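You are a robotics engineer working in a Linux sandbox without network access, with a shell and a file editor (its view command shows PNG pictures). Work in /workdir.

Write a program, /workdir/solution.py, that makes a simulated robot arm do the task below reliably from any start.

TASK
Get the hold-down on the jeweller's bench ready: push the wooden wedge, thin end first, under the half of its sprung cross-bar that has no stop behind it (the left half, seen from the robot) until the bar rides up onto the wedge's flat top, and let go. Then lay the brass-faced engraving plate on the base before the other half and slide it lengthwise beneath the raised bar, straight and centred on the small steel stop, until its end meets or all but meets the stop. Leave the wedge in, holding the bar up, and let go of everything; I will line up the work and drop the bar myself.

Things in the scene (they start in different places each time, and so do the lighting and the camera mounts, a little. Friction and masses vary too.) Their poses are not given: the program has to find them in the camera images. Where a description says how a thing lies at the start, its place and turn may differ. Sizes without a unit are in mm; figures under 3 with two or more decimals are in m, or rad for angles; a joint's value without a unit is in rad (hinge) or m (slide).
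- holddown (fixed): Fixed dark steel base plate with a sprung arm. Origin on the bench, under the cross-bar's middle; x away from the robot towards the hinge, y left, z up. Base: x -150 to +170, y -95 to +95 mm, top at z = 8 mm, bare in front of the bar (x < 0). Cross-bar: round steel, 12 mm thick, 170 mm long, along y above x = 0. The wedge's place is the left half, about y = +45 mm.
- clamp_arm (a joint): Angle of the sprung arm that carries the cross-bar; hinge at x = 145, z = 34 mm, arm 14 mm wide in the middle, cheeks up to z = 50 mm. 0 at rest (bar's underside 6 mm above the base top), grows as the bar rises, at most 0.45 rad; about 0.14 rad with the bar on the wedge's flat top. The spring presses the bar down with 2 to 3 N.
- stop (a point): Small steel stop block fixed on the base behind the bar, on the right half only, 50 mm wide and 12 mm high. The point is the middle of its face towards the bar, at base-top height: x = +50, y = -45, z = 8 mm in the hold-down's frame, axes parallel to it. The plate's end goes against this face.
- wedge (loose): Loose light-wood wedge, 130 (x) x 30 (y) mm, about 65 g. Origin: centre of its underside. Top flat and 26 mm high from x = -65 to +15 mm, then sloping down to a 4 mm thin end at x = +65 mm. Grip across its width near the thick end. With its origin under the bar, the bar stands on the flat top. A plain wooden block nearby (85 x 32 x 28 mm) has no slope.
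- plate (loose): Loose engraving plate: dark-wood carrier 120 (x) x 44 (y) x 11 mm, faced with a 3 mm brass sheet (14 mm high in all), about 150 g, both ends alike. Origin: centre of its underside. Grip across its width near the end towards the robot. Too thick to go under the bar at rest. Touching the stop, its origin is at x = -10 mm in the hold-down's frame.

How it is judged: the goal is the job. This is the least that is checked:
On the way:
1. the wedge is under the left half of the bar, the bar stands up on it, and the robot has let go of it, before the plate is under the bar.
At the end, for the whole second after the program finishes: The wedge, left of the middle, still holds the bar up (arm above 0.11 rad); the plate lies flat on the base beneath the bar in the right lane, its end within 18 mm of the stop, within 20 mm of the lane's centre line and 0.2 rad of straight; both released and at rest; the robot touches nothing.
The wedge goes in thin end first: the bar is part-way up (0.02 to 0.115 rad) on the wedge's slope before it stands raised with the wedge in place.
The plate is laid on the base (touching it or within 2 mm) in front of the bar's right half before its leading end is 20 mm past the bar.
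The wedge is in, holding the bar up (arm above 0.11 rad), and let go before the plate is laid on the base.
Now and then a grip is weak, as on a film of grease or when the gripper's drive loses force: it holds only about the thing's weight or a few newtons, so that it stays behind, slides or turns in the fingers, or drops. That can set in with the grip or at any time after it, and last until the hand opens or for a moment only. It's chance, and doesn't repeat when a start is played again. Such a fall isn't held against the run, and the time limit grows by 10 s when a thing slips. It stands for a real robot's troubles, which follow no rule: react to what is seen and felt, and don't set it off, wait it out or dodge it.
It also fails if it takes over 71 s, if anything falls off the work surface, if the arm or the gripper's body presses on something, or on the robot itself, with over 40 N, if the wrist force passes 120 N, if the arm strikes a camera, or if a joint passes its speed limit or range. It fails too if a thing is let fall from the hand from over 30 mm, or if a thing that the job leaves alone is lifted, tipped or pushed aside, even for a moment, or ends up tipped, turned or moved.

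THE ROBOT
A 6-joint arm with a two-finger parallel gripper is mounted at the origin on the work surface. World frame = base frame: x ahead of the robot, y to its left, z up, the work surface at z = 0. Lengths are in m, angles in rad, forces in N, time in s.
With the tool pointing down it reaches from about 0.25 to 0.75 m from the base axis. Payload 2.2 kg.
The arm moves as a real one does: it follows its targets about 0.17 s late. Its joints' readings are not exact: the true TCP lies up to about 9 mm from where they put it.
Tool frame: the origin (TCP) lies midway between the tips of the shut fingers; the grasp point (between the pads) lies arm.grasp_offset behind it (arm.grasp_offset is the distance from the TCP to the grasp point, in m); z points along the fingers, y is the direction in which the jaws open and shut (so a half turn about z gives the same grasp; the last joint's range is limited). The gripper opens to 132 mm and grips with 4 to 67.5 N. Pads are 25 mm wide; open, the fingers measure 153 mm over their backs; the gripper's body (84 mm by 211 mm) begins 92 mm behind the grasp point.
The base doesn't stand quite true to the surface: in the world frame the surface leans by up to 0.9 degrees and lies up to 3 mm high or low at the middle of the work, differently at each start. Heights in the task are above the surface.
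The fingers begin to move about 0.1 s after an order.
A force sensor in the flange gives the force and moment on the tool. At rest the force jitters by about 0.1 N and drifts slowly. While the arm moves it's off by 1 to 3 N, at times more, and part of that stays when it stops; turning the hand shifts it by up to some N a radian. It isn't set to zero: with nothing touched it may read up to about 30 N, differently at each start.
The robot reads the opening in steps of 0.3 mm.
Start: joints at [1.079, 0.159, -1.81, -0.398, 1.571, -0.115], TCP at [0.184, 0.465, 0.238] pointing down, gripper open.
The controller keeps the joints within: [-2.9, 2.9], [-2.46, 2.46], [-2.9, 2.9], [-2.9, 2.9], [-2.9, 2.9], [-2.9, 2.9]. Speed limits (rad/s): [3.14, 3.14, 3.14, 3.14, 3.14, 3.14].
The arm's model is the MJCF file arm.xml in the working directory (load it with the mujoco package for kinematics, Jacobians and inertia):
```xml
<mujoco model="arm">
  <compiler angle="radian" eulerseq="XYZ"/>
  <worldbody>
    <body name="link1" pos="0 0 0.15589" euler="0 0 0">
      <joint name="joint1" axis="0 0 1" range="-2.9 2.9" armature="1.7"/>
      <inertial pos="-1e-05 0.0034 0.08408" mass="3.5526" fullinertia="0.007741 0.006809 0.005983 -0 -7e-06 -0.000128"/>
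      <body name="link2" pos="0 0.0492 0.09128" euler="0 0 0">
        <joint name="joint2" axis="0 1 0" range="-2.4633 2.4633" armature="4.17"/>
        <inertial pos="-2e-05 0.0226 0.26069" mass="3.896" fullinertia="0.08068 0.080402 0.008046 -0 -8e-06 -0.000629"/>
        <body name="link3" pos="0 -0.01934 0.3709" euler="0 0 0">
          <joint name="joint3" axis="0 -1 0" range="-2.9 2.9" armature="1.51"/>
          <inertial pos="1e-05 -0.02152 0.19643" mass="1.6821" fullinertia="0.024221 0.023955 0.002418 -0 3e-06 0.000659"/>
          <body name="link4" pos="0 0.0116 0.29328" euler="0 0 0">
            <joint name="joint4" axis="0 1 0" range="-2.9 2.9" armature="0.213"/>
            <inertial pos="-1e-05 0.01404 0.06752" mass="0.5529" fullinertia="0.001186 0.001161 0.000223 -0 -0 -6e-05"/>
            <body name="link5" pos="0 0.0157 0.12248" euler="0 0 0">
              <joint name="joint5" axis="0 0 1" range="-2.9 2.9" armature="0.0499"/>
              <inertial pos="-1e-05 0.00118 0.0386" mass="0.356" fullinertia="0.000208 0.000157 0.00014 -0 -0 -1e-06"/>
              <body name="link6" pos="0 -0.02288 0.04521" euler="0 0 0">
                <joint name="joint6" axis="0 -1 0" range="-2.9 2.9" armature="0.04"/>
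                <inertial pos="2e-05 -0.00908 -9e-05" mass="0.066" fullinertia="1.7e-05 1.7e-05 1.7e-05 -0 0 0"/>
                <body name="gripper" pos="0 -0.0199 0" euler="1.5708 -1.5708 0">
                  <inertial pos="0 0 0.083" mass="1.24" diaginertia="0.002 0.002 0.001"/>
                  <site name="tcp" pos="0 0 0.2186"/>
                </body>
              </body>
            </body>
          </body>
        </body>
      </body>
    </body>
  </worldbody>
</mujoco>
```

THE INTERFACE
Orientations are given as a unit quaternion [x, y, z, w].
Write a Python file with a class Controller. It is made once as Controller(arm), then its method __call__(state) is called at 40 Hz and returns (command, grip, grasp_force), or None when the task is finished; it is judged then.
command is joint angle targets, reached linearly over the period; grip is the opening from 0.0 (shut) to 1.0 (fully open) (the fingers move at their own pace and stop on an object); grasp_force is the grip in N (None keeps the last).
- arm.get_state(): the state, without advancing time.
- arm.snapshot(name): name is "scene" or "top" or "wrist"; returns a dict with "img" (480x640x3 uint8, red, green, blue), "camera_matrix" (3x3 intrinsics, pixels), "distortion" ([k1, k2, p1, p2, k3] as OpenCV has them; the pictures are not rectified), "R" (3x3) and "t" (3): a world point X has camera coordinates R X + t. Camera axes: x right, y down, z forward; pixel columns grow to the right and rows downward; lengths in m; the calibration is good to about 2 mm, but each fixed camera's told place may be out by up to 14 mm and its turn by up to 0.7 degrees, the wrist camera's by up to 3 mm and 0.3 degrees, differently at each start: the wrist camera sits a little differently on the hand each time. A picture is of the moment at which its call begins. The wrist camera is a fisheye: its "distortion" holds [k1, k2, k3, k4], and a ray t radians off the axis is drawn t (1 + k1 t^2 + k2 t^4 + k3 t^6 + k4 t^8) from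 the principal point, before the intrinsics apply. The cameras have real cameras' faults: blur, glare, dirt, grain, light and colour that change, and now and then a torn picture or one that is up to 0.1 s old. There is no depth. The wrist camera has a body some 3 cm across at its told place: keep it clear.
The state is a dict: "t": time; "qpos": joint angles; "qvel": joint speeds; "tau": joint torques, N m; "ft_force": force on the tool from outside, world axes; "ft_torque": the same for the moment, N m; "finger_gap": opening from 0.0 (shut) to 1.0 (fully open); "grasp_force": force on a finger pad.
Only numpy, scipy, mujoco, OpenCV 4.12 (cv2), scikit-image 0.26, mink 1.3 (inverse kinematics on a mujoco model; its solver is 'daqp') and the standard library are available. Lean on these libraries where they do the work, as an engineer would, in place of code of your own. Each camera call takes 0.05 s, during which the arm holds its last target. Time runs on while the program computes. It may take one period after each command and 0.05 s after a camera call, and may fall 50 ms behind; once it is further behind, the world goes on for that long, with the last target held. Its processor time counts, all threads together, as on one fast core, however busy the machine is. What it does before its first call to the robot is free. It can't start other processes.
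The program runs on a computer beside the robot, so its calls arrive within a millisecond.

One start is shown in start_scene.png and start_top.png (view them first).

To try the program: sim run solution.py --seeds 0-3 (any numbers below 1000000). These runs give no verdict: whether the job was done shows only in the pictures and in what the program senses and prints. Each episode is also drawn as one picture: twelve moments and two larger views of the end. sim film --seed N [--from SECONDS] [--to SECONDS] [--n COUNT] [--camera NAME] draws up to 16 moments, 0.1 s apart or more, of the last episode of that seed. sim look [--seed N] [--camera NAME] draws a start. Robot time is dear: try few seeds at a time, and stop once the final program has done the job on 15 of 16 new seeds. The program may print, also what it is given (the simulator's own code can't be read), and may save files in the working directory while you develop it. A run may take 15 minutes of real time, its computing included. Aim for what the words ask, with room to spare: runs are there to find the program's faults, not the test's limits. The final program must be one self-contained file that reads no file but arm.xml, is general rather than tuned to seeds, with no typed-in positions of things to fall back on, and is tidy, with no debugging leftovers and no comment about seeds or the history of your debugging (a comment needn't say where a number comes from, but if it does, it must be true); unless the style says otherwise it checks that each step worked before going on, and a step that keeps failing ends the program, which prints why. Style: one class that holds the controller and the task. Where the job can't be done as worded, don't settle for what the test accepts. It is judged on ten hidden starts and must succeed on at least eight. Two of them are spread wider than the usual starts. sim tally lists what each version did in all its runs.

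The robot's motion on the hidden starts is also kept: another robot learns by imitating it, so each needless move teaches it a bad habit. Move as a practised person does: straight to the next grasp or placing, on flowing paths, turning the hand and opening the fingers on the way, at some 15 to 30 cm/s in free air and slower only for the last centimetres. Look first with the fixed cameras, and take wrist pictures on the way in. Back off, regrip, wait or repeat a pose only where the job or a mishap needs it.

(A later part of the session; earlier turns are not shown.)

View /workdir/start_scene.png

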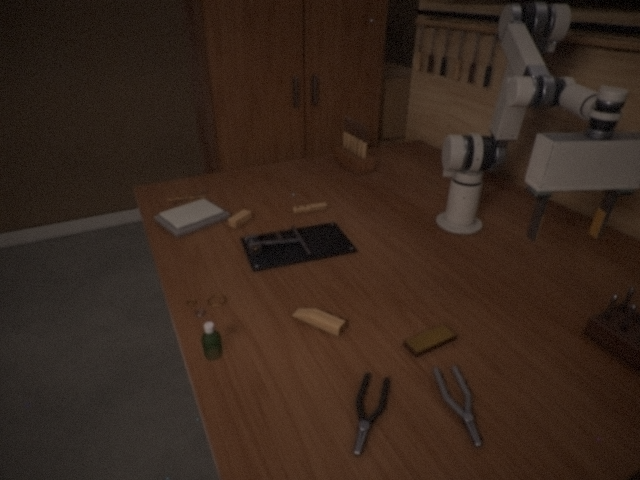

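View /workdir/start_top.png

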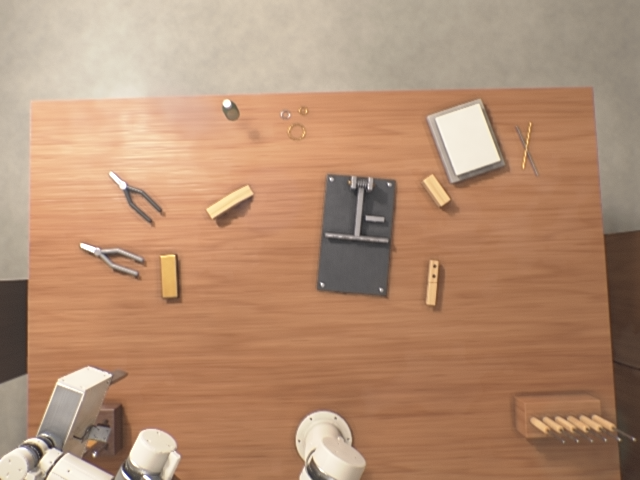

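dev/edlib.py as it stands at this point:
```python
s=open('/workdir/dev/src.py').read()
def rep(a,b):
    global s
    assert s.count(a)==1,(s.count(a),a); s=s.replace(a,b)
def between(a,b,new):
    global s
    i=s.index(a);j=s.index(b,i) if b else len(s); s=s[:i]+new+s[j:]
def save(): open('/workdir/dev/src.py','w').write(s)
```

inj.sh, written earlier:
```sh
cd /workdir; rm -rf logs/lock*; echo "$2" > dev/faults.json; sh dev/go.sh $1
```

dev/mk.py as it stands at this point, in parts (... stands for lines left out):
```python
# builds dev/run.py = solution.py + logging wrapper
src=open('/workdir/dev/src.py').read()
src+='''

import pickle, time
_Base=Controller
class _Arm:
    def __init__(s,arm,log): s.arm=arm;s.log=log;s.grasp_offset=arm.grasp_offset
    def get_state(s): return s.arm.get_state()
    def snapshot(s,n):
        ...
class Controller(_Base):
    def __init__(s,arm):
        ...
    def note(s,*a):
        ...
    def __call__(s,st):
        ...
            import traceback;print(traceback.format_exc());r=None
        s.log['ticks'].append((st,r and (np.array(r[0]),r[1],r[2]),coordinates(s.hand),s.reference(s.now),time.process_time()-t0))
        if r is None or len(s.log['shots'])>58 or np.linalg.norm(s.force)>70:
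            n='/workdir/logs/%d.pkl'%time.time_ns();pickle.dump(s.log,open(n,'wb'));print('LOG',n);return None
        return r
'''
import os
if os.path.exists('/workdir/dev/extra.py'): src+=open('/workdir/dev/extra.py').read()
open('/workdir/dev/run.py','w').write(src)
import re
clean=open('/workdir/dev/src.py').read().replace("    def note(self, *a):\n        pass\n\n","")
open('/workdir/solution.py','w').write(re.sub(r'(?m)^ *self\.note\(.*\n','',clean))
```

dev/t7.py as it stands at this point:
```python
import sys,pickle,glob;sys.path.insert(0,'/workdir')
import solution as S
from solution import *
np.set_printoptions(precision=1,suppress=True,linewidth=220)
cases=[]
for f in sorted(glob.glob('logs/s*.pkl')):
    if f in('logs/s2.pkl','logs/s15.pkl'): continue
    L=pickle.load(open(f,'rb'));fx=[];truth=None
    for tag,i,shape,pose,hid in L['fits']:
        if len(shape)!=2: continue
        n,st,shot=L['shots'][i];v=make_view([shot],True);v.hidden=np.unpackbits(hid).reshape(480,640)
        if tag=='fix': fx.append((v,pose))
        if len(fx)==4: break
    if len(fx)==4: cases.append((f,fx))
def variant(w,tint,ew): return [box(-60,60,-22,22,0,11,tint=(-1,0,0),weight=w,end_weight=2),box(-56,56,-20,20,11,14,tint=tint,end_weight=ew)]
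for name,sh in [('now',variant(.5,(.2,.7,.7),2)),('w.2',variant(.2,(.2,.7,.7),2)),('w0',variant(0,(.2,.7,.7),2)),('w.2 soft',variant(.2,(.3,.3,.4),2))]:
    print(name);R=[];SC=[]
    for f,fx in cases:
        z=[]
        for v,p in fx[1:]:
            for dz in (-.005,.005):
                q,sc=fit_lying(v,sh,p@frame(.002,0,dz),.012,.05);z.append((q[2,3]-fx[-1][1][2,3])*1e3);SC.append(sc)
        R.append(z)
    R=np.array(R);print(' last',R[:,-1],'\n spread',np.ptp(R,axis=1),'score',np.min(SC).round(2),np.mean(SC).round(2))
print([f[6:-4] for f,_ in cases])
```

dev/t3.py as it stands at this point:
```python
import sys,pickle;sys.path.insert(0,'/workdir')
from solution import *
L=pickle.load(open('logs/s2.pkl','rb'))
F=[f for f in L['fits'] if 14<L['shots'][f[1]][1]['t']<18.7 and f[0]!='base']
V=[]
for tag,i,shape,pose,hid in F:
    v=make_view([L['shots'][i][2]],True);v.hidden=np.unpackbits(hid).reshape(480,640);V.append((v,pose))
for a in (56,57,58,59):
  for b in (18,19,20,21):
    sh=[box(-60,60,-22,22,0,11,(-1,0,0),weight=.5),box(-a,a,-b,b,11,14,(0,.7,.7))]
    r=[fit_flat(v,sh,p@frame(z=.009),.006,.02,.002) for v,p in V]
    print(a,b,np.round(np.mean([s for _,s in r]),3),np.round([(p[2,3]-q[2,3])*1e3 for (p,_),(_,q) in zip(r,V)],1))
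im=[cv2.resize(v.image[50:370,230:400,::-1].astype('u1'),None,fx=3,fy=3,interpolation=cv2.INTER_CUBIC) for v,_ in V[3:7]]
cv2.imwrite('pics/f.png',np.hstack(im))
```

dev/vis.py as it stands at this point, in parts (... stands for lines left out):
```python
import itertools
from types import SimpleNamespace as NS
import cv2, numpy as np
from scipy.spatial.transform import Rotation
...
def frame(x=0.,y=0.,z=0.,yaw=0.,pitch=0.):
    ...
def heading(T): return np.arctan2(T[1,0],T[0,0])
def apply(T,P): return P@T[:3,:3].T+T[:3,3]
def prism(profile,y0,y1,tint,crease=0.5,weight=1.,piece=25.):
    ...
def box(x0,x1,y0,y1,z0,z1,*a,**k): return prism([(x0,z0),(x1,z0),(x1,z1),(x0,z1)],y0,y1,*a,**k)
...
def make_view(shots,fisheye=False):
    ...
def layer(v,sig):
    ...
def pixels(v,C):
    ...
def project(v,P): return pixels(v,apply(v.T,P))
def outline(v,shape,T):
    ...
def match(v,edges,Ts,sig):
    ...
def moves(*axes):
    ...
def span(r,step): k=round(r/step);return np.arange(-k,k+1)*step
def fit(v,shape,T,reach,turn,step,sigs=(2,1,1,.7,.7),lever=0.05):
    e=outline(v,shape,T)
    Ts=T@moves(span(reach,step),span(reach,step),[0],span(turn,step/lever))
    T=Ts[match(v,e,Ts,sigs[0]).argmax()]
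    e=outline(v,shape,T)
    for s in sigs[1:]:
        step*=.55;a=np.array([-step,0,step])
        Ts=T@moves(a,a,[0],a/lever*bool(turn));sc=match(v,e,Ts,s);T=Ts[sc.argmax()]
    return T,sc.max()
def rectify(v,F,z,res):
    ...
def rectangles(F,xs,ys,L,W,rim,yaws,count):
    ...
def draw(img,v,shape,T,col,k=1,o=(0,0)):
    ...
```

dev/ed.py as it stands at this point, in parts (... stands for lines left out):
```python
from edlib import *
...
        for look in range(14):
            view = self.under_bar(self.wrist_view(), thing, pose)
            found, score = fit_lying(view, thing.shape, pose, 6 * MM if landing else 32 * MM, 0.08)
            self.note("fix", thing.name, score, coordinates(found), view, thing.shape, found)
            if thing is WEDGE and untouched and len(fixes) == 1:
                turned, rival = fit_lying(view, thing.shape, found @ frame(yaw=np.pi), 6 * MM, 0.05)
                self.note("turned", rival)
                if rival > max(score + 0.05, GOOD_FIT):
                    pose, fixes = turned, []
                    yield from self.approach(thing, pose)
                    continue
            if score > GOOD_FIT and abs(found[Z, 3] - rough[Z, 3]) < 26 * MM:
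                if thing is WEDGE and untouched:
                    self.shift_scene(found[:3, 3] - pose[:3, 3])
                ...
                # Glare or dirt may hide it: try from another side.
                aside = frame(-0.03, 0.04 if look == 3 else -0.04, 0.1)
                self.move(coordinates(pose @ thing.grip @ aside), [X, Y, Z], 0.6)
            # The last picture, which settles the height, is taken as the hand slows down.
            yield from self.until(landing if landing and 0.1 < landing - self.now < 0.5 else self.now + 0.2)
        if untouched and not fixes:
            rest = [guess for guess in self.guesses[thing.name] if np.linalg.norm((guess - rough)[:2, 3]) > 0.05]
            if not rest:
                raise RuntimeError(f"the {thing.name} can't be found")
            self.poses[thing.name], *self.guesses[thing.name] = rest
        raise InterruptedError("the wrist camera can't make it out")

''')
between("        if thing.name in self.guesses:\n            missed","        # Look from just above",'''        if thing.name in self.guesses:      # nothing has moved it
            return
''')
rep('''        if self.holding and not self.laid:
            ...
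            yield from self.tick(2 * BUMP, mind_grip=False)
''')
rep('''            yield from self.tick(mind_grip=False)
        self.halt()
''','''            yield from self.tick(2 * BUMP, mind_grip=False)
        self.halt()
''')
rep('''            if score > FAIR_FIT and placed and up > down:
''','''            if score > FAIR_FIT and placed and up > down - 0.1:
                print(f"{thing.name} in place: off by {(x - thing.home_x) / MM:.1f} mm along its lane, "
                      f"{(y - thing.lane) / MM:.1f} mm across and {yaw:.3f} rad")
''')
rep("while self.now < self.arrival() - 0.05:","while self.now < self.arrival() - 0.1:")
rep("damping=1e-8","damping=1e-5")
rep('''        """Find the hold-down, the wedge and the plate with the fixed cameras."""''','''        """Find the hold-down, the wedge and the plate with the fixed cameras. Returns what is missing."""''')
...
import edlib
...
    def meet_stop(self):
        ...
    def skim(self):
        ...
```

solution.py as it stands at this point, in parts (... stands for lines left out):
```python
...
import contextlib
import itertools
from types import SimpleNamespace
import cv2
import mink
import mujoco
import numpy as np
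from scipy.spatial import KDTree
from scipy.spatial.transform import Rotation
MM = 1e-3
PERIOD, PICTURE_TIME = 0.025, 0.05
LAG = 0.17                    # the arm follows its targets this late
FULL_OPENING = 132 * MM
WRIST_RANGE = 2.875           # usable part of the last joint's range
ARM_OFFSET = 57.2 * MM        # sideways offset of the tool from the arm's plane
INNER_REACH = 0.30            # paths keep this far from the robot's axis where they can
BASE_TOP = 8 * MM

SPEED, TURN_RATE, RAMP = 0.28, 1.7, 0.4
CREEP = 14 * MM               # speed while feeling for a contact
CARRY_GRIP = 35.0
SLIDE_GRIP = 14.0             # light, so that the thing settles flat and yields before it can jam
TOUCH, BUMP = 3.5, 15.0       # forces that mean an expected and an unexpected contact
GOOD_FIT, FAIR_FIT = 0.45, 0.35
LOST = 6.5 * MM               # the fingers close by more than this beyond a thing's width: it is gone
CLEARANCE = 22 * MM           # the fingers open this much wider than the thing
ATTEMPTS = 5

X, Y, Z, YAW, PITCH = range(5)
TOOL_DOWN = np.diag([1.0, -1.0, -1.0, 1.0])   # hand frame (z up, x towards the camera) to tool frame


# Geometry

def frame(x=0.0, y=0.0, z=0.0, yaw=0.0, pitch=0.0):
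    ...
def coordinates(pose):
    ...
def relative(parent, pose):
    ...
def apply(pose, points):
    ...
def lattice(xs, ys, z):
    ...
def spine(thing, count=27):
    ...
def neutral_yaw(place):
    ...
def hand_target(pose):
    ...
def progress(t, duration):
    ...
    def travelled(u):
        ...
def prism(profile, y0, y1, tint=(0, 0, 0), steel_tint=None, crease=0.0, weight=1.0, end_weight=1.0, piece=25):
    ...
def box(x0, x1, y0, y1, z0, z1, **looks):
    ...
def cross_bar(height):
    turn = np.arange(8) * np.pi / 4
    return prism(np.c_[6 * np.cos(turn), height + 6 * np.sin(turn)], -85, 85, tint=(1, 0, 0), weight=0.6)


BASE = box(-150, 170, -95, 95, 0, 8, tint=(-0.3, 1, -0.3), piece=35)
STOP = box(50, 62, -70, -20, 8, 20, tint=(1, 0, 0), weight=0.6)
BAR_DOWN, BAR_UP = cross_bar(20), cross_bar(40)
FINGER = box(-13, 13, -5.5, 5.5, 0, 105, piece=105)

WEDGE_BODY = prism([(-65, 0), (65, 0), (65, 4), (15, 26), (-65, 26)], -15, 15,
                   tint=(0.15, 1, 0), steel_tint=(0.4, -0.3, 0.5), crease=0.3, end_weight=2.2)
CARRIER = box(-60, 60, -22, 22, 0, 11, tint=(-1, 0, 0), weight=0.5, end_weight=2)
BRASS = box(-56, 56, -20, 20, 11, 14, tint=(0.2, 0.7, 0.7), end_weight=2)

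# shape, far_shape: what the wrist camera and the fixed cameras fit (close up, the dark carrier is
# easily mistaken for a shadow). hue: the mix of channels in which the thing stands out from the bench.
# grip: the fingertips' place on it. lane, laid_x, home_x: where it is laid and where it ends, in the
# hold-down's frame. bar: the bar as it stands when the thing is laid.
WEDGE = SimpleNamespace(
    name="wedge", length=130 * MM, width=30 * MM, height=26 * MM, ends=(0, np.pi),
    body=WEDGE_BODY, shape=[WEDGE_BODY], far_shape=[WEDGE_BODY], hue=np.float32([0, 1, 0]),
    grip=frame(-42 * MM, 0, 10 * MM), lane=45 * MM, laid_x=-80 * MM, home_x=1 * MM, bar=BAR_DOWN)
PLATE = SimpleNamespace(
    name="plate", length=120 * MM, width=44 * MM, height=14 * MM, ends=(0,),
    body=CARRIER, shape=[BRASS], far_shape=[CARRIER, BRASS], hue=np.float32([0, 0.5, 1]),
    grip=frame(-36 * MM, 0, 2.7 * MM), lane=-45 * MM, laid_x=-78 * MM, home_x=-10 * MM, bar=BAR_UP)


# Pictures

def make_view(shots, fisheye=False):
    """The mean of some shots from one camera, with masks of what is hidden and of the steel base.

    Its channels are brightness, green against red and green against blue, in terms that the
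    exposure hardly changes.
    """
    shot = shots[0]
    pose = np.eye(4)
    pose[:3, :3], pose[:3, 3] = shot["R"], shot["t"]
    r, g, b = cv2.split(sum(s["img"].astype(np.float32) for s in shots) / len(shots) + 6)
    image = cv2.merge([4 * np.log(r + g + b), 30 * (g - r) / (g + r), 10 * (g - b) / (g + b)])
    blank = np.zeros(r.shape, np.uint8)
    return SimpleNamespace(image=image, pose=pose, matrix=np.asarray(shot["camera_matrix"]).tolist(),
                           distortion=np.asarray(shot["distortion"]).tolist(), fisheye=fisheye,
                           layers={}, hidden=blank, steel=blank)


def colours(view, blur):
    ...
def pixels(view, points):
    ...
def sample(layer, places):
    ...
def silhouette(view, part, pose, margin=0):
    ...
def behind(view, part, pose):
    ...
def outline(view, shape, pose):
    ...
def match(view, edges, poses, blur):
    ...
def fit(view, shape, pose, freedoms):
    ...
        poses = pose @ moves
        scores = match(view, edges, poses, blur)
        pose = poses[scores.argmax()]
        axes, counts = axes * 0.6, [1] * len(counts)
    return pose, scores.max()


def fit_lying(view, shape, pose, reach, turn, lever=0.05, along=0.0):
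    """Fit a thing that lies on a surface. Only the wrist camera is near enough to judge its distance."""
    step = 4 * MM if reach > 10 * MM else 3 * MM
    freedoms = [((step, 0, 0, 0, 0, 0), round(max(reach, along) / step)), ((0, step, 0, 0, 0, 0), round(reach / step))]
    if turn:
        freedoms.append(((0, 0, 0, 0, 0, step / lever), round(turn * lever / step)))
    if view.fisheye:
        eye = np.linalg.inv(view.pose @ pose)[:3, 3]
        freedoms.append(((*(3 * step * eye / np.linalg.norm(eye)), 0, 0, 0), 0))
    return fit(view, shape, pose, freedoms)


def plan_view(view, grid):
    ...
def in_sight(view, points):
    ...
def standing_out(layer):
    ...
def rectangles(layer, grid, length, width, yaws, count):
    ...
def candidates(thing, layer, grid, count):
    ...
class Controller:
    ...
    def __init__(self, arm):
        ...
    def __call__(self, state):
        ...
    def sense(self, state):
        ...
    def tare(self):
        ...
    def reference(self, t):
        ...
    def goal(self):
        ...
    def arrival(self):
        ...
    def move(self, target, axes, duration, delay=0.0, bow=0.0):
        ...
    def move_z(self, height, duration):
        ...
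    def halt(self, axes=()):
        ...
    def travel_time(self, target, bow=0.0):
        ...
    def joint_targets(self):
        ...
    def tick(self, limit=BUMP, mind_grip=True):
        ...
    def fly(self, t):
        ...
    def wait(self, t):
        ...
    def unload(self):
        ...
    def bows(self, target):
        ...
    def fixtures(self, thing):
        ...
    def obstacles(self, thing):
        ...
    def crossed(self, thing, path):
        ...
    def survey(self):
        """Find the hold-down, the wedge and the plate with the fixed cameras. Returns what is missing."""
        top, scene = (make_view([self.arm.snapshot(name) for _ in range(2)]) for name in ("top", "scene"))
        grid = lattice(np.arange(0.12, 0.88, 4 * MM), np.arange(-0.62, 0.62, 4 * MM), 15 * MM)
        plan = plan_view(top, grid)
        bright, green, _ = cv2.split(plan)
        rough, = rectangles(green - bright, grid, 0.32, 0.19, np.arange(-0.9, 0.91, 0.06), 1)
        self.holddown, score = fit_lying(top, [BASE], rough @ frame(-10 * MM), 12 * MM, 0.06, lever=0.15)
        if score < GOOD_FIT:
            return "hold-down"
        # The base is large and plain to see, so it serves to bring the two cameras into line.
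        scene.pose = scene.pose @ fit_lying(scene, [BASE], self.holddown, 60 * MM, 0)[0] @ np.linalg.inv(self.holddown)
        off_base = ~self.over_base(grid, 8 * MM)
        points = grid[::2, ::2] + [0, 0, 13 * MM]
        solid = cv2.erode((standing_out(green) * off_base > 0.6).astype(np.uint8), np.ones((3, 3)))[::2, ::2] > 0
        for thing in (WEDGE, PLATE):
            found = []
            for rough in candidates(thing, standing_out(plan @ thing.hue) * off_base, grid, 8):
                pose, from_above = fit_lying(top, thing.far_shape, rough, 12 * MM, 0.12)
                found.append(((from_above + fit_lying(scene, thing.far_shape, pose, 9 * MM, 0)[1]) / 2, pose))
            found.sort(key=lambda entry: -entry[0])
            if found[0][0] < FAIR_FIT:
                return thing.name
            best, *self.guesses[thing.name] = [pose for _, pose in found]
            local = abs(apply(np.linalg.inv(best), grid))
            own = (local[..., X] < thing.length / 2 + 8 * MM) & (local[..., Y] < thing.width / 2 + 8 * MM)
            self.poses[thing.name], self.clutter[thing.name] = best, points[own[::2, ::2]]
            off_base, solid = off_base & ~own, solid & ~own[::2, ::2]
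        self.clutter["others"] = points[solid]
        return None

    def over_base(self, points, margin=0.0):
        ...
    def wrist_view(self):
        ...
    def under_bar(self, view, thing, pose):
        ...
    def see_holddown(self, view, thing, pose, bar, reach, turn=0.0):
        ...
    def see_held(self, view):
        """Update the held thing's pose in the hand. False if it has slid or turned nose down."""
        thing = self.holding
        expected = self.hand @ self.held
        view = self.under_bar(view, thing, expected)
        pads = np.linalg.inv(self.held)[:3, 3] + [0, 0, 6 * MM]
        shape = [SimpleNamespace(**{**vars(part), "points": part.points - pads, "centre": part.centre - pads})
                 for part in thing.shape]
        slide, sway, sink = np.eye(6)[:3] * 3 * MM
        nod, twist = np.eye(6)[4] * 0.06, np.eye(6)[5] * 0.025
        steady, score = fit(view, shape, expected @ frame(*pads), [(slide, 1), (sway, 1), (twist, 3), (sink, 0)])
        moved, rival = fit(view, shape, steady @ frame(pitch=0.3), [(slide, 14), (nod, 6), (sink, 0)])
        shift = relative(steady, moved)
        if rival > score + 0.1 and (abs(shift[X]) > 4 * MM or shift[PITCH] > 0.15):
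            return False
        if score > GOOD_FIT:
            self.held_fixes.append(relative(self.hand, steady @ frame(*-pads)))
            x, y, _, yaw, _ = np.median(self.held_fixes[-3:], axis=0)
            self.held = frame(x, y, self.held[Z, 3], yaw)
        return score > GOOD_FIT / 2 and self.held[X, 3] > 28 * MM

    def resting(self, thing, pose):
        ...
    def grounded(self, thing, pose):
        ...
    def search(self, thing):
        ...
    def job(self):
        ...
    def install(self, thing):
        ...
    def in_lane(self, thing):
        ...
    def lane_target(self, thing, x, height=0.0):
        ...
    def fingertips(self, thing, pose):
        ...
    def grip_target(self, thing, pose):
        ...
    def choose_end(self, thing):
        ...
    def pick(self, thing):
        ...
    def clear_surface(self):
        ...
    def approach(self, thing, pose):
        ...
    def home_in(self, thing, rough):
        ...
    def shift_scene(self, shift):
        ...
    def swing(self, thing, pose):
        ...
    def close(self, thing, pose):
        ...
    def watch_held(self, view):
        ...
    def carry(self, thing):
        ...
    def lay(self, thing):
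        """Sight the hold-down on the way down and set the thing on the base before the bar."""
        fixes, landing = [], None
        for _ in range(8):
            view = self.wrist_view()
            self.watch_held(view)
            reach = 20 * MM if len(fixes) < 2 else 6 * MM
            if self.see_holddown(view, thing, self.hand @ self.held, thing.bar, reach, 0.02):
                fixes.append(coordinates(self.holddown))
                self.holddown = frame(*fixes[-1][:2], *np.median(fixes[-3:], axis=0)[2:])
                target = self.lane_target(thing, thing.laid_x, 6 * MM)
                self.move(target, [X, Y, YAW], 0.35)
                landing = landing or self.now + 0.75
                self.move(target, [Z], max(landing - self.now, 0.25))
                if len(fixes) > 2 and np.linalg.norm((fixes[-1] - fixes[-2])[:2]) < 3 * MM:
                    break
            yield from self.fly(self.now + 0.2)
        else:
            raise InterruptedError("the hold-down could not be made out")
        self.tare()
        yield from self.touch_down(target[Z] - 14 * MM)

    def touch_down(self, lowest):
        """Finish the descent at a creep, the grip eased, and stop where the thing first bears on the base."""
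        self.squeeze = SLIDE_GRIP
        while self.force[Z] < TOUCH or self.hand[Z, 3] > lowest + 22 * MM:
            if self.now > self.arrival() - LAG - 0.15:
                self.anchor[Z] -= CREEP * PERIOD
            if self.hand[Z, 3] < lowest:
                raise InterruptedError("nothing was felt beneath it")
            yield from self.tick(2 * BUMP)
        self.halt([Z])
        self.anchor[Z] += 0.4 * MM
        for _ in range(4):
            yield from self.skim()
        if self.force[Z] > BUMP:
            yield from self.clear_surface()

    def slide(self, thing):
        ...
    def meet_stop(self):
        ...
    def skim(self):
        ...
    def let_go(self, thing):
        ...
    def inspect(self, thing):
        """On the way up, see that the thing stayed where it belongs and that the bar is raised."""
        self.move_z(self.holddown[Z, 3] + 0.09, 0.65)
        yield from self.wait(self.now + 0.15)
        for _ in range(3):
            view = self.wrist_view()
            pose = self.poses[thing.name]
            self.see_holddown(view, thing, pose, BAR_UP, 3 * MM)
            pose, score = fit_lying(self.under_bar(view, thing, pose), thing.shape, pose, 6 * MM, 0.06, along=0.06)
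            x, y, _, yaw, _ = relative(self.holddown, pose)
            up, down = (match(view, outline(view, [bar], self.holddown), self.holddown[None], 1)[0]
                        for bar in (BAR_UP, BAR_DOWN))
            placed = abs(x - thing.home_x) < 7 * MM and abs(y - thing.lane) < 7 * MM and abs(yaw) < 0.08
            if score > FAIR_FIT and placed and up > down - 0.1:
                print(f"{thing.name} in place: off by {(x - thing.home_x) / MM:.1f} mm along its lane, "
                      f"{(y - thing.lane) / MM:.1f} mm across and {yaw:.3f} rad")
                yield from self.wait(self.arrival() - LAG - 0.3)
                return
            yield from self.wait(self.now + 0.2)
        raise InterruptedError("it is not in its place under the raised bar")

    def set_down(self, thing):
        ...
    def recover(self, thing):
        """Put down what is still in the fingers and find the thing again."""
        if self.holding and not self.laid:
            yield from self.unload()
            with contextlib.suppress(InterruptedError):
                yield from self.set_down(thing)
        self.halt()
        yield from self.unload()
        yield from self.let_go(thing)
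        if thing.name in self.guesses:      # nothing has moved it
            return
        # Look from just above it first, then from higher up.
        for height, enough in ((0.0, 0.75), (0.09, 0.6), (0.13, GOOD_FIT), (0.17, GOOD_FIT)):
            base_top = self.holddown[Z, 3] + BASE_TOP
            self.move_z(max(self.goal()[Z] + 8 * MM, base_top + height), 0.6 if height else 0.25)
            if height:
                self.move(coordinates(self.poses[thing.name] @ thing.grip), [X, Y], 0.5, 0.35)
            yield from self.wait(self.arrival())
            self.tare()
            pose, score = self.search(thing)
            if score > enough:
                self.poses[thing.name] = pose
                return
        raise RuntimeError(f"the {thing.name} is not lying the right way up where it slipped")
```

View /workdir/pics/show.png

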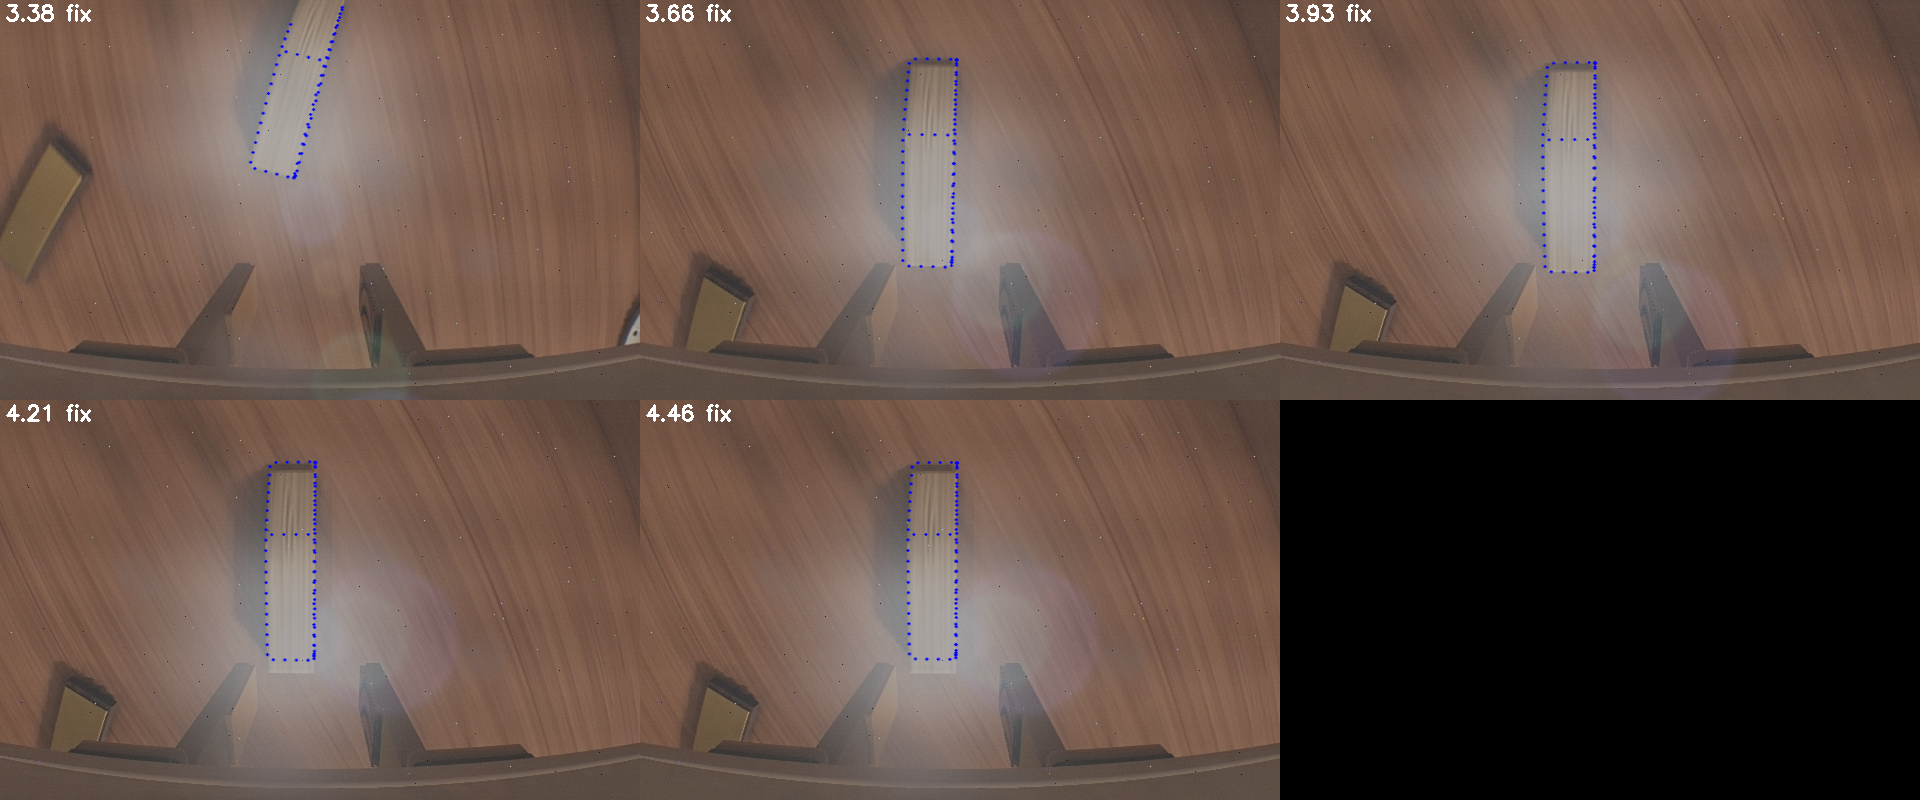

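```bash
cd /workdir; cat > dev/t9.py <<'E'
import sys,pickle,glob,time;sys.path.insert(0,'/workdir')
from solution import *
np.set_printoptions(precision=2,suppress=True,linewidth=220)
def dehaze(img,keep,win):
    if keep is None: return img
    small=cv2.resize(img,None,fx=.125,fy=.125,interpolation=cv2.INTER_AREA).min(2).astype('f4')
    floor=cv2.GaussianBlur(cv2.morphologyEx(small,cv2.MORPH_OPEN,np.ones((win,win))),(0,0),2.5)
    veil=np.maximum(floor-keep,0)*(1 if keep else .75)
    return np.maximum(img-cv2.resize(veil,(640,480))[...,None],8)
def deh2(img,k,win):
    small=cv2.resize(img,None,fx=.125,fy=.125,interpolation=cv2.INTER_AREA).min(2).astype('f4')
    floor=cv2.GaussianBlur(cv2.erode(small,np.ones((win,win))),(0,0),2.5)
    veil=np.maximum(floor-60,0)*k
    return np.maximum(img-cv2.resize(veil,(640,480))[...,None],8)
def gain(v,img,p):
    small=cv2.resize(img,None,fx=.125,fy=.125,interpolation=cv2.INTER_AREA).min(2).astype('f4')
    floor=cv2.GaussianBlur(cv2.morphologyEx(small,cv2.MORPH_OPEN,np.ones((11,11))),(0,0),2.5)
    g=cv2.resize(np.clip(floor/75,1,None)**p,(640,480))[...,None]
    low=cv2.resize(cv2.GaussianBlur(cv2.resize(v.image,None,fx=.125,fy=.125,interpolation=cv2.INTER_AREA),(0,0),3),(640,480))
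    v.image=low+(v.image-low)*g
Ls={s:pickle.load(open(f'logs/s{s}.pkl','rb')) for s in (28,9,26,29,30,0)}
T=[]
for name,fn,p in [('none',lambda i:i,0),('open50',lambda i:dehaze(i,50,11),0),('open35',lambda i:dehaze(i,35,11),0),('gain2',lambda i:i,2),('gain3',lambda i:i,3)]:
    print(name)
    for s,L in Ls.items():
        R=[];W=[]
        for tag,i,shape,pose,hid in [f for f in L['fits'] if f[0]=='fix'][(1):5 if s==28 else 4]:
            n,st,shot=L['shots'][i];im=fn(shot['img']);v=make_view([{**shot,'img':im}],True);v.hidden=np.unpackbits(hid).reshape(480,640)
            if p: gain(v,shot['img'],p)
            q,sc=fit_lying(v,WEDGE.shape,pose,.032,.08);R.append([sc,*(q[:3,3]*1e3)]);W.append(fit_lying(v,WEDGE.shape,pose@frame(0,.09),.032,.08)[1])
        if s==28: T.append(np.clip(v.image[:380,150:450]*[40,40,50]+[-v.image[:380,150:450,0].mean()*40+128,200,80],0,255).astype('u1').transpose(2,0,1).reshape(-1,300))
        R=np.array(R);print('  ',s,'score',R[:,0],'x',R[:,1].round(1),'y',R[:,2].round(1),'z',R[:,3].round(1),'bg',np.array(W))
cv2.imwrite('pics/f.png',np.hstack(T))
E
python dev/t9.py
```

View /workdir/pics/f.png

```text
none
   28 score [0.26 0.28 0.26 0.25] x [322.5 322.3 320.8 320.5] y [-320.4 -320.8 -324.3 -324.7] z [14.3 14.6 -1.  -2.7] bg [0.1  0.1  0.08 0.08]
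   9 score [0.61 0.58 0.59] x [543.3 543.2 543.1] y [-165.2 -164.9 -164. ] z [5.9 5.2 3.6] bg [0.07 0.06 0.05]
   26 score [0.95 0.93 0.89] x [533.4 533.  532.8] y [-243.  -242.6 -242.6] z [2.4 4.3 4.3] bg [0.11 0.09 0.06]
   29 score [1.   1.02 0.97] x [430.6 430.2 429.8] y [376.3 375.8 375.8] z [1.3 1.3 1.3] bg [0.17 0.21 0.25]
   30 score [1.11 1.11 1.14] x [370.5 370.5 370.1] y [-327.4 -327.1 -326.3] z [4.9 3.6 3.7] bg [0.07 0.13 0.15]
   0 score [0.87 0.85 0.86] x [616.3 615.9 615.9] y [278.8 278.9 278.5] z [12.4 11.2 12. ] bg [0.2  0.21 0.14]
open50
   28 score [0.43 0.46 0.47 0.46] x [322.6 322.2 324.1 324. ] y [-320.3 -320.8 -317.9 -317.8] z [14.3 14.6  4.1  3.6] bg [0.12 0.12 0.1  0.1 ]
   9 score [0.97 0.92 0.91] x [543.1 543.1 542.7] y [-165.5 -165.3 -165.2] z [6.8 6.5 5.9] bg [0.12 0.08 0.12]
   26 score [1.01 1.01 0.95] x [533.4 533.  532.8] y [-243.1 -242.6 -242.6] z [2.7 4.3 4.3] bg [0.16 0.1  0.06]
   29 score [1.09 1.1  1.02] x [430.6 430.2 429.8] y [376.3 375.8 375.8] z [1.3 1.3 1.3] bg [0.28 0.24 0.32]
   30 score [1.17 1.18 1.17] x [370.5 370.5 370.1] y [-327.4 -327.1 -326.4] z [4.9 3.6 4. ] bg [0.22 0.18 0.19]
   0 score [1.13 1.11 1.11] x [616.4 616.2 615.9] y [278.7 278.5 278.5] z [12.1 12.2 12. ] bg [0.22 0.19 0.2 ]
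open35
   28 score [0.57 0.52 0.59 0.57] x [324.2 322.1 324.1 323.8] y [-317.9 -321.1 -317.9 -317.9] z [ 4.9 15.5  4.   3.9] bg [0.13 0.15 0.12 0.13]
   9 score [1.1  1.05 1.06] x [543.1 543.1 542.7] y [-165.5 -165.3 -165.2] z [6.8 6.6 5.8] bg [0.1  0.1  0.15]
   26 score [1.1  1.13 1.09] x [533.3 533.  532.8] y [-243.  -242.6 -242.6] z [3.9 4.3 4.7] bg [0.15 0.11 0.08]
   29 score [1.15 1.18 1.1 ] x [430.5 430.2 429.8] y [376.1 375.8 375.5] z [1.6 1.3 1.9] bg [0.26 0.29 0.37]
   30 score [1.23 1.25 1.23] x [370.5 370.3 370.1] y [-327.4 -327.1 -326.4] z [5.2 3.9 3.9] bg [0.26 0.22 0.22]
   0 score [1.2  1.18 1.17] x [616.3 616.2 616. ] y [278.8 278.5 278.4] z [12.4 12.5 12.4] bg [0.25 0.23 0.23]
gain2
   28 score [0.44 0.49 0.32 0.33] x [322.6 322.4 361.1 361.1] y [-320.3 -320.6 -321.1 -324.6] z [ 14.4  14.   -2.9 -19.9] bg [0.09 0.1  0.12 0.12]
   9 score [0.95 0.87 0.81] x [543.3 543.3 543.2] y [-165.2 -164.5 -164.1] z [5.9 4.3 3.6] bg [0.15 0.1  0.08]
   26 score [0.95 0.93 0.89] x [533.4 533.  532.8] y [-243.  -242.6 -242.6] z [2.4 4.3 4.3] bg [0.11 0.09 0.06]
   29 score [1.01 1.04 0.99] x [430.6 430.2 429.8] y [376.3 375.8 375.8] z [1.3 1.3 1.3] bg [0.27 0.26 0.28]
   30 score [1.11 1.11 1.14] x [370.5 370.5 370.1] y [-327.4 -327.1 -326.3] z [4.9 3.6 3.7] bg [0.19 0.15 0.18]
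   0 score [1.22 1.2  1.18] x [616.3 615.9 615.9] y [278.7 278.9 278.5] z [12.4 11.2 12. ] bg [0.28 0.24 0.26]
gain3
   28 score [0.55 0.6  0.39 0.41] x [322.6 322.3 361.4 360.8] y [-320.2 -320.7 -322.3 -324.7] z [ 13.7  14.4 -10.8 -19.9] bg [0.12 0.13 0.14 0.14]
   9 score [1.09 1.   0.91] x [543.3 543.4 543.2] y [-165.2 -164.7 -164.1] z [5.9 4.4 3.6] bg [0.2  0.2  0.08]
   26 score [0.95 0.93 0.89] x [533.4 533.  532.8] y [-243.  -242.6 -242.6] z [2.4 4.3 4.3] bg [0.11 0.09 0.06]
   29 score [1.01 1.04 1.  ] x [430.6 430.2 429.8] y [376.3 375.8 375.8] z [1.3 1.3 1.3] bg [0.28 0.27 0.3 ]
   30 score [1.11 1.11 1.14] x [370.5 370.5 370.1] y [-327.4 -327.1 -326.3] z [4.9 3.6 3.7] bg [0.21 0.16 0.2 ]
   0 score [1.33 1.31 1.3 ] x [616.3 615.9 615.8] y [278.7 278.9 278.7] z [12.1 11.2 11.5] bg [0.37 0.35 0.39]
```

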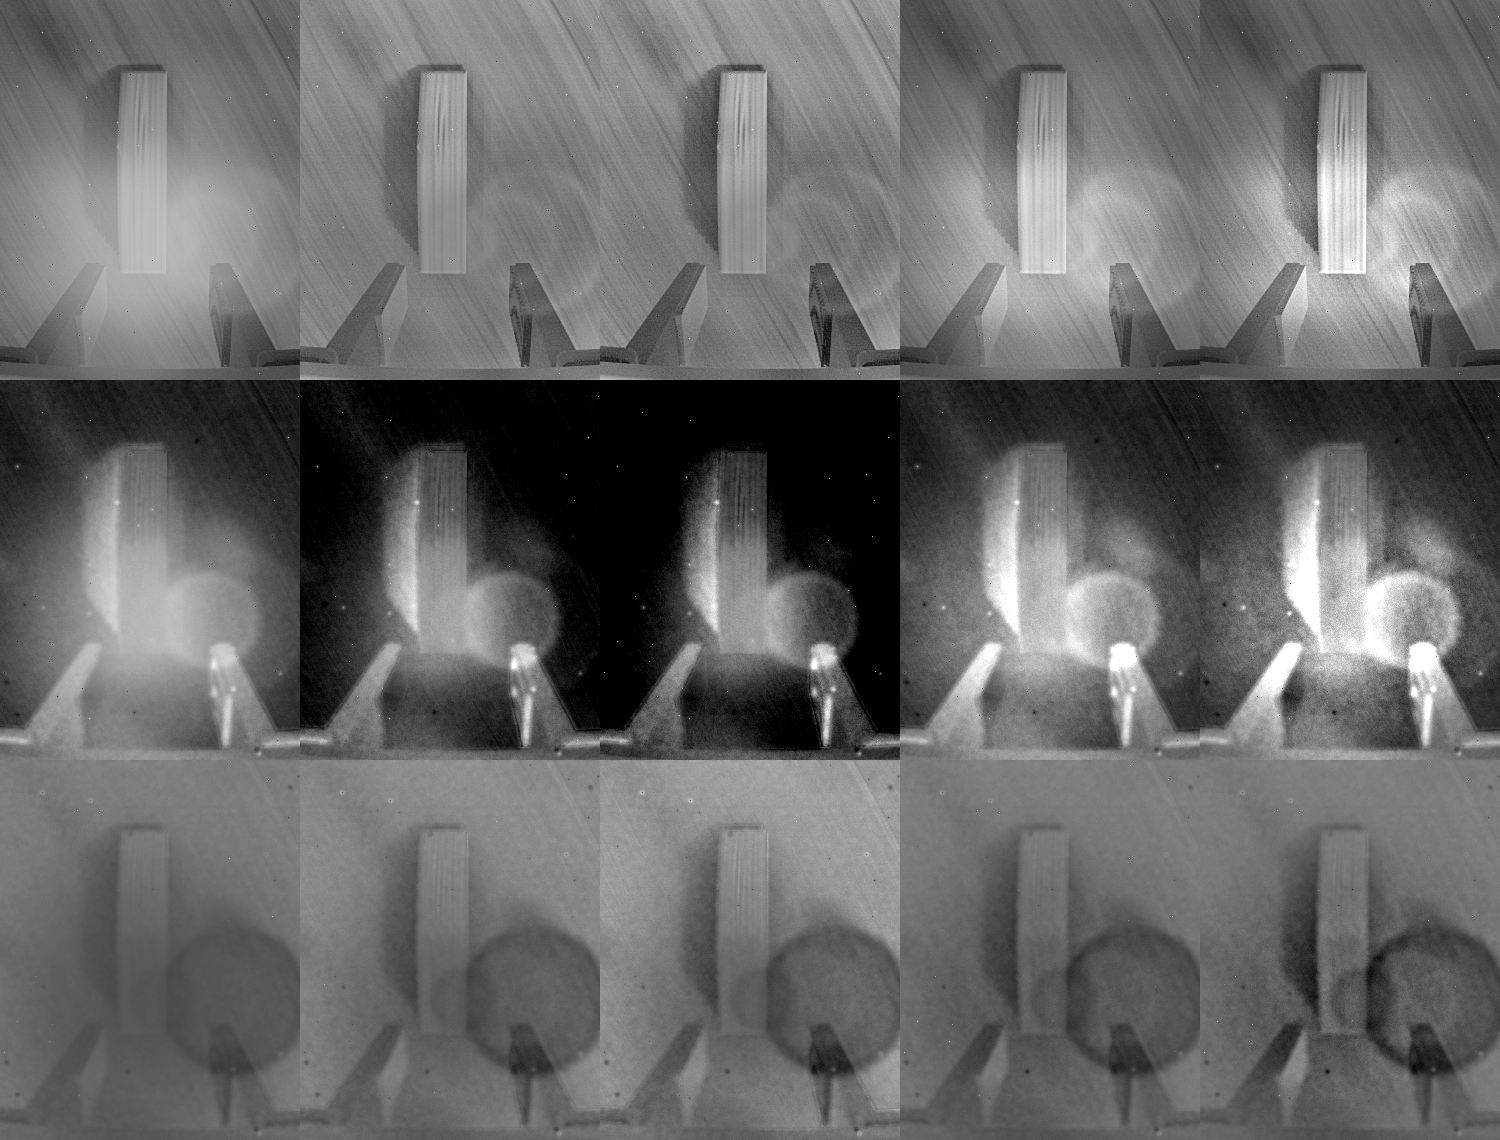

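```bash
cd /workdir; cat > dev/ed.py <<'E'
from edlib import *
rep('''    r, g, b = cv2.split(sum(s["img"].astype(np.float32) for s in shots) / len(shots) + 6)
''','''    image = sum(s["img"].astype(np.float32) for s in shots) / len(shots)
    r, g, b = (unveiled(image) if fisheye else cv2.split(image + 6))
''')
rep('''def make_view(''','''def unveiled(image):
    """The colour channels less the broad white veil that glare and smears lay over them."""
    darkest = cv2.resize(image, None, fx=1 / 8, fy=1 / 8, interpolation=cv2.INTER_AREA).min(2)
    floor = cv2.GaussianBlur(cv2.morphologyEx(darkest, cv2.MORPH_OPEN, np.ones((11, 11))), (0, 0), 2.5)
    veil = cv2.resize(np.maximum(floor - 38, 0), image.shape[1::-1])
    return [np.maximum(channel - veil, 8) + 6 for channel in cv2.split(image)]


def make_view(''')
save()
E
python dev/ed.py; cp solution.py dev/old.py; python dev/mk.py; cat > dev/t10.py <<'E'
import sys,pickle,glob,time;sys.path[:0]=['/workdir','/workdir/dev']
import old
from solution import *
np.set_printoptions(precision=2,suppress=True,linewidth=220)
P=[(-65, 0), (65, 0), (65, 4), (15, 26), (-65, 26)]
var={'old':(old.make_view,(.15,1,0)),'new':(make_view,(.15,1,0)),'new.6':(make_view,(.6,.6,0)),'new.8':(make_view,(.8,.35,.1))}
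R={}
for f in glob.glob('logs/s*.pkl'):
    if f=='logs/s2.pkl': continue
    L=pickle.load(open(f,'rb'));H=None
    for tag,i,shape,pose,hid in L['fits']:
        if tag not in('fix','base'): continue
        n,st,shot=L['shots'][i]
        kind='base' if tag=='base' else 'wedge' if shape[0].crease else 'plate'
        if kind=='wedge' and st['t']>5.2: continue
        if f=='logs/s28.pkl': pose=frame(.3241,-.3179,.004,-2.068)
        for name,(mv,tint) in var.items():
            if kind!='wedge' and name not in('old','new'): continue
            v=mv([shot],True);v.hidden=np.unpackbits(hid).reshape(480,640)
            sh={'wedge':[prism(P,-15,15,tint=tint,crease=.3,end_weight=2.2)],'plate':[BRASS],'base':shape}[kind]
            q,sc=fit_lying(v,sh,pose@frame(.005,.003,.003),.02,.02 if kind=='base' else .08,.12 if kind=='base' else .05)
            fl=fit_lying(v,sh,q@frame(yaw=np.pi),.006,.05)[1] if kind=='wedge' else 0
            R.setdefault((kind,name),[]).append([sc,*((q-pose)[:3,3]*1e3),sc-fl,f=='logs/s28.pkl'])
for k,r in sorted(R.items()):
    r=np.array(r);d=np.hypot(r[:,1],r[:,2]);print(k,len(r),'score',np.percentile(r[:,0],[0,5,50]),'dxy',np.percentile(d,[50,90,98,100]),'dz',np.percentile(r[:,3],[0,5,50,95,100]),'flip',np.percentile(r[:,4],[0,5,50]),r[r[:,5]>0][:,[0,3]].ravel())
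t=time.process_time();[make_view([shot],True) for _ in range(10)];print((time.process_time()-t)/10)
E
python dev/t10.py
```

```text
('base', 'new') 229 score [0.55 0.79 0.99] dxy [0.28 1.2  2.33 4.78] dz [-1.92 -1.11 -0.19  0.93  3.55] flip [0.55 0.79 0.99] []
('base', 'old') 229 score [0.38 0.64 0.88] dxy [ 0.16  1.07  2.65 15.02] dz [-1.36 -0.66  0.    0.96  3.86] flip [0.38 0.64 0.88] []
('plate', 'new') 132 score [0.72 1.03 1.25] dxy [0.13 0.52 1.32 4.86] dz [-8.82 -1.58  0.16  1.28  4.4 ] flip [0.72 1.03 1.25] []
('plate', 'old') 132 score [0.63 0.92 1.14] dxy [0.1  0.5  1.46 5.3 ] dz [-5.85 -1.58 -0.04  1.07  4.32] flip [0.63 0.92 1.14] []
('wedge', 'new') 109 score [0.5  0.92 1.16] dxy [0.11 0.4  1.2  3.78] dz [-4.35 -0.52  0.15  2.1  11.76] flip [-0.04  0.02  0.11] [ 0.5  -1.63  0.55  0.66  0.51 11.76  0.56  0.13  0.54 -0.49]
('wedge', 'new.6') 109 score [0.62 0.91 1.16] dxy [0.1  0.37 1.05 1.32] dz [-4.35 -0.7   0.14  2.09  6.06] flip [-0.04  0.02  0.11] [ 0.62  0.17  0.67  0.84  0.66 -0.57  0.69  0.13  0.67  0.69]
('wedge', 'new.8') 109 score [0.68 0.88 1.14] dxy [0.12 0.39 1.04 1.33] dz [-4.35 -0.78  0.14  1.8   5.51] flip [-0.04  0.02  0.11] [ 0.68 -0.38  0.73  0.84  0.72 -0.57  0.74  0.13  0.73  0.69]
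('wedge', 'old') 109 score [0.22 0.57 1.05] dxy [0.09 0.3  3.28 3.5 ] dz [-4.35 -0.66  0.02  2.49 10.79] flip [-0.03 -0.01  0.12] [ 0.22  1.37  0.26 10.51  0.28 10.39  0.26 10.79  0.25  9.38]
0.005397563400000393
```

```bash
cd /workdir; cat > dev/ed.py <<'E'
from edlib import *
between("WEDGE_BODY = prism","CARRIER =",'''WEDGE_PROFILE = [(-65, 0), (65, 0), (65, 4), (15, 26), (-65, 26)]
WEDGE_NEAR = prism(WEDGE_PROFILE, -15, 15, tint=(0.6, 0.6, 0), steel_tint=(0.4, -0.3, 0.5), crease=0.3, end_weight=2.2)
WEDGE_FAR = prism(WEDGE_PROFILE, -15, 15, tint=(0.15, 1, 0), crease=0.3, end_weight=2.2)
''')
rep("body=WEDGE_BODY, shape=[WEDGE_BODY], far_shape=[WEDGE_BODY]","body=WEDGE_NEAR, shape=[WEDGE_NEAR], far_shape=[WEDGE_FAR]")
rep("GOOD_FIT, FAIR_FIT = 0.45, 0.35","GOOD_FIT, FAIR_FIT = 0.5, 0.35")
rep("return score > GOOD_FIT / 2 and","return score > FAIR_FIT and")
rep("((0.0, 0.75), (0.09, 0.6), (0.13, GOOD_FIT), (0.17, GOOD_FIT))","((0.0, 0.85), (0.09, 0.7), (0.13, 0.6), (0.17, GOOD_FIT))")
rep("lever=0.05, along=0.0):","lever=0.05):")
rep("round(max(reach, along) / step)","round(reach / step)")
rep('''            pose, score = fit_lying(self.under_bar(view, thing, pose), thing.shape, pose, 6 * MM, 0.06, along=0.06)
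''','''            view_of_thing = self.under_bar(view, thing, pose)
            pose, score = max((fit_lying(view_of_thing, thing.shape, pose @ frame(-short), 12 * MM, 0)
                               for short in (0, 0.03, 0.06)), key=lambda entry: entry[1])
            pose, score = fit_lying(view_of_thing, thing.shape, pose, 3 * MM, 0.06)
''')
rep("if score > FAIR_FIT and placed","if score > GOOD_FIT and placed")
rep('''            best, *self.guesses[thing.name] = [pose for _, pose in found]
''','''            best, *self.guesses[thing.name] = [pose for score, pose in found if score > found[0][0] - CLOSE_CALL]
''')
rep("ATTEMPTS = 5\n","CLOSE_CALL = 0.07             # fits whose scores differ by less than this are both possible\nATTEMPTS = 5\n")
rep("if rival > max(score + 0.05, GOOD_FIT):","if rival > max(score + CLOSE_CALL, GOOD_FIT):")
rep('''            if not rest:
                raise RuntimeError(f"the {thing.name} can't be found")
            self.poses[thing.name], *self.guesses[thing.name] = rest
''','''            self.poses[thing.name], *self.guesses[thing.name] = rest + [rough]
''')
rep("yield from self.touch_down(target[Z] - 14 * MM)","yield from self.touch_down(self.lane_target(thing, thing.laid_x)[Z])")
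rep("def touch_down(self, lowest):","def touch_down(self, expected):")
rep("self.hand[Z, 3] > lowest + 22 * MM:","self.hand[Z, 3] > expected + 8 * MM:")
rep('''            if self.hand[Z, 3] < lowest:
''','''            if self.hand[Z, 3] < expected - 4 * MM:
                yield from self.wait(self.move_z(expected + MM, 0.25) + LAG)
''')
rep("self.lane_target(thing, thing.laid_x, 6 * MM)","self.lane_target(thing, thing.laid_x, 6 * MM)")
rep('''                fixes.append(coordinates(self.holddown))''','''                fixes.append(coordinates(self.holddown))''')
save()
E
python dev/ed.py; sh dev/inj.sh 28,25,26,31-35 '[["plate","slide",0.4,"loose"],["wedge","slide",0.2,"loose"]]'
```

```text
seed 28: ran (29.32 s, 0.45 s of it while the program computed) ["{'wrist_N': 16.0, 'joint_speed': 0.37}"]
   min fixW 0.597 fixP 0.884 base 0.747 held 0.296 rival+ 0.55 gap [29.906, 29.655, 29.655, 29.655, 43.477] laid [1.876, 0.621] nfix 8
   INJ ['wedge', 'slide', 0.2, 'loose']
   wedge, 5.4 s: the grip has gone slack
   INJ on 11.32
   wedge, 12.0 s: it slipped in the fingers
   wedge, 14.3 s: it slipped in the fingers
   17.95 done 1.022 [ 0.0037  0.0457  0.01    0.0011 -0.    ] 0.671 0.071
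   27.00 stop [-0.0104 -0.0449  0.0081  0.0027  0.0012] [-3.3503  2.0085 -0.3005]
   27.38 done 0.858 [-0.0092 -0.0447  0.0067  0.0027 -0.    ] 0.498 0.093
seed 25: ran (19.32 s, 0.25 s of it while the program computed) ["{'wrist_N': 16.52, 'joint_speed': 0.34}"]
   min fixW 1.092 fixP 1.285 base 0.953 held 0.871 rival+ 0.0 gap [29.655, 43.477] laid [4.392, 3.928] nfix 8
   INJ None
   8.90 done 0.938 [ 0.0023  0.0451  0.0142  0.01   -0.    ] 0.664 0.242
   17.05 stop [-0.0101 -0.0449  0.0097  0.      0.0032] [-5.3025  0.5455 -0.5606]
   17.43 done 1.283 [-0.0092 -0.0452  0.0095  0.0017 -0.    ] 0.734 0.37
seed 26: ran (20.38 s, 0.23 s of it while the program computed) ["{'wrist_N': 18.1, 'joint_speed': 0.39}"]
   min fixW 1.019 fixP 1.112 base 0.851 held 0.77 rival+ 0.06 gap [29.655, 43.477] laid [0.734, 1.131] nfix 8
   INJ None
   10.88 done 1.081 [ 0.0032  0.0448  0.0111  0.0042 -0.    ] 0.623 0.219
   18.11 stop [-0.0111 -0.045   0.0091  0.0001  0.003 ] [-4.6522 -0.6219 -0.7851]
   18.48 done 0.924 [-0.0104 -0.0449  0.0089  0.0018 -0.    ] 0.513 0.18
seed 31: ran (27.91 s, 0.31 s of it while the program computed) ["{'wrist_N': 21.05, 'joint_speed': 0.22}"]
   min fixW 0.934 fixP 0.827 base 0.873 held 0.254 rival+ 0.12 gap [29.655, 43.477, 43.477, 43.477] laid [-0.099, 8.77] nfix 12
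   INJ ['plate', 'slide', 0.4, 'loose']
   9.43 done 1.05 [ 0.0037  0.0439  0.0106  0.003  -0.    ] 0.646 0.08
   plate, 12.9 s: the grip has gone slack
   INJ on 18.86
   20.51 stop [-0.005  -0.045   0.0147 -0.     -0.0002] [-1.4545  0.3343  1.8552]
   20.88 done 1.037 [-0.0561 -0.0468  0.0079  0.0236 -0.    ] 0.656 0.218
   21.16 done 0.621 [-0.0766 -0.0474  0.0064  0.0231 -0.    ] 0.619 0.241
   21.43 done 1.0 [-0.0565 -0.0472  0.0109  0.0231 -0.    ] 0.662 0.446
   plate, 21.7 s: it is not in its place under the raised bar
   25.63 stop [-0.0115 -0.0451  0.0095  0.0003  0.0011] [-9.035  -0.2239  9.3047]
   26.01 done 1.075 [-0.0099 -0.0451  0.0079  0.0014 -0.    ] 0.47 0.042
seed 32: ran (20.0 s, 0.28 s of it while the program computed) ["{'wrist_N': 17.04, 'joint_speed': 0.49}"]
   min fixW 0.966 fixP 1.078 base 0.924 held 0.848 rival+ 0.03 gap [29.655, 43.477] laid [1.189, 2.331] nfix 8
   INJ None
   9.62 done 1.035 [ 0.0035  0.0445  0.0115  0.0052 -0.    ] 0.573 0.141
   17.73 stop [-0.0104 -0.045   0.0096  0.0001  0.0013] [-4.0075 -0.654  -1.0066]
   18.10 done 1.071 [-0.0096 -0.0448  0.0087  0.0012 -0.    ] 0.657 0.082
seed 33: ran (18.64 s, 0.37 s of it while the program computed) ["{'wrist_N': 16.16, 'joint_speed': 0.3}"]
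   min fixW 0.958 fixP 1.217 base 0.982 held 0.8 rival+ 0.13 gap [29.655, 43.477] laid [2.423, 2.53] nfix 8
   INJ None
   8.74 done 1.1 [ 0.0026  0.0447  0.0125 -0.0012 -0.    ] 0.687 0.313
   16.37 stop [-0.0105 -0.0449  0.0109  0.0001  0.0024] [-4.2565  0.2387  0.3752]
   16.74 done 1.217 [-0.0095 -0.0449  0.0094  0.0018 -0.    ] 0.675 0.328
seed 34: ran (20.62 s, 0.27 s of it while the program computed) ["{'wrist_N': 14.97, 'joint_speed': 0.4}"]
   min fixW 1.106 fixP 1.193 base 0.942 held 0.614 rival+ 0.34 gap [29.655, 29.655, 43.477] laid [2.576] nfix 8
   INJ None
   wedge, 5.3 s: it slipped in the fingers
   10.67 done 1.007 [ 0.0033  0.0458  0.0134  0.0028 -0.    ] 0.728 0.232
   18.34 stop [-0.0104 -0.0449  0.0099  0.0003  0.003 ] [-5.1839 -0.6874 -0.191 ]
   18.72 done 1.095 [-0.0093 -0.0445  0.0088  0.0031 -0.    ] 0.68 0.152
seed 35: ran (22.14 s, 0.24 s of it while the program computed) ["{'wrist_N': 13.05, 'joint_speed': 0.31}"]
   min fixW 1.144 fixP 1.275 base 0.87 held 0.789 rival+ 0.02 gap [29.655, 43.477, 43.477] laid [2.858, 3.051] nfix 8
   INJ None
   9.32 done 1.055 [ 0.0025  0.0452  0.0129 -0.0026 -0.    ] 0.831 0.26
   plate, 13.0 s: the grip has gone slack
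   19.87 stop [-0.0099 -0.0449  0.0097 -0.0007  0.0017] [-3.4182 -0.4548  0.7601]
   20.24 done 1.269 [-0.0094 -0.0449  0.0081  0.0004 -0.    ] 0.903 0.353
```

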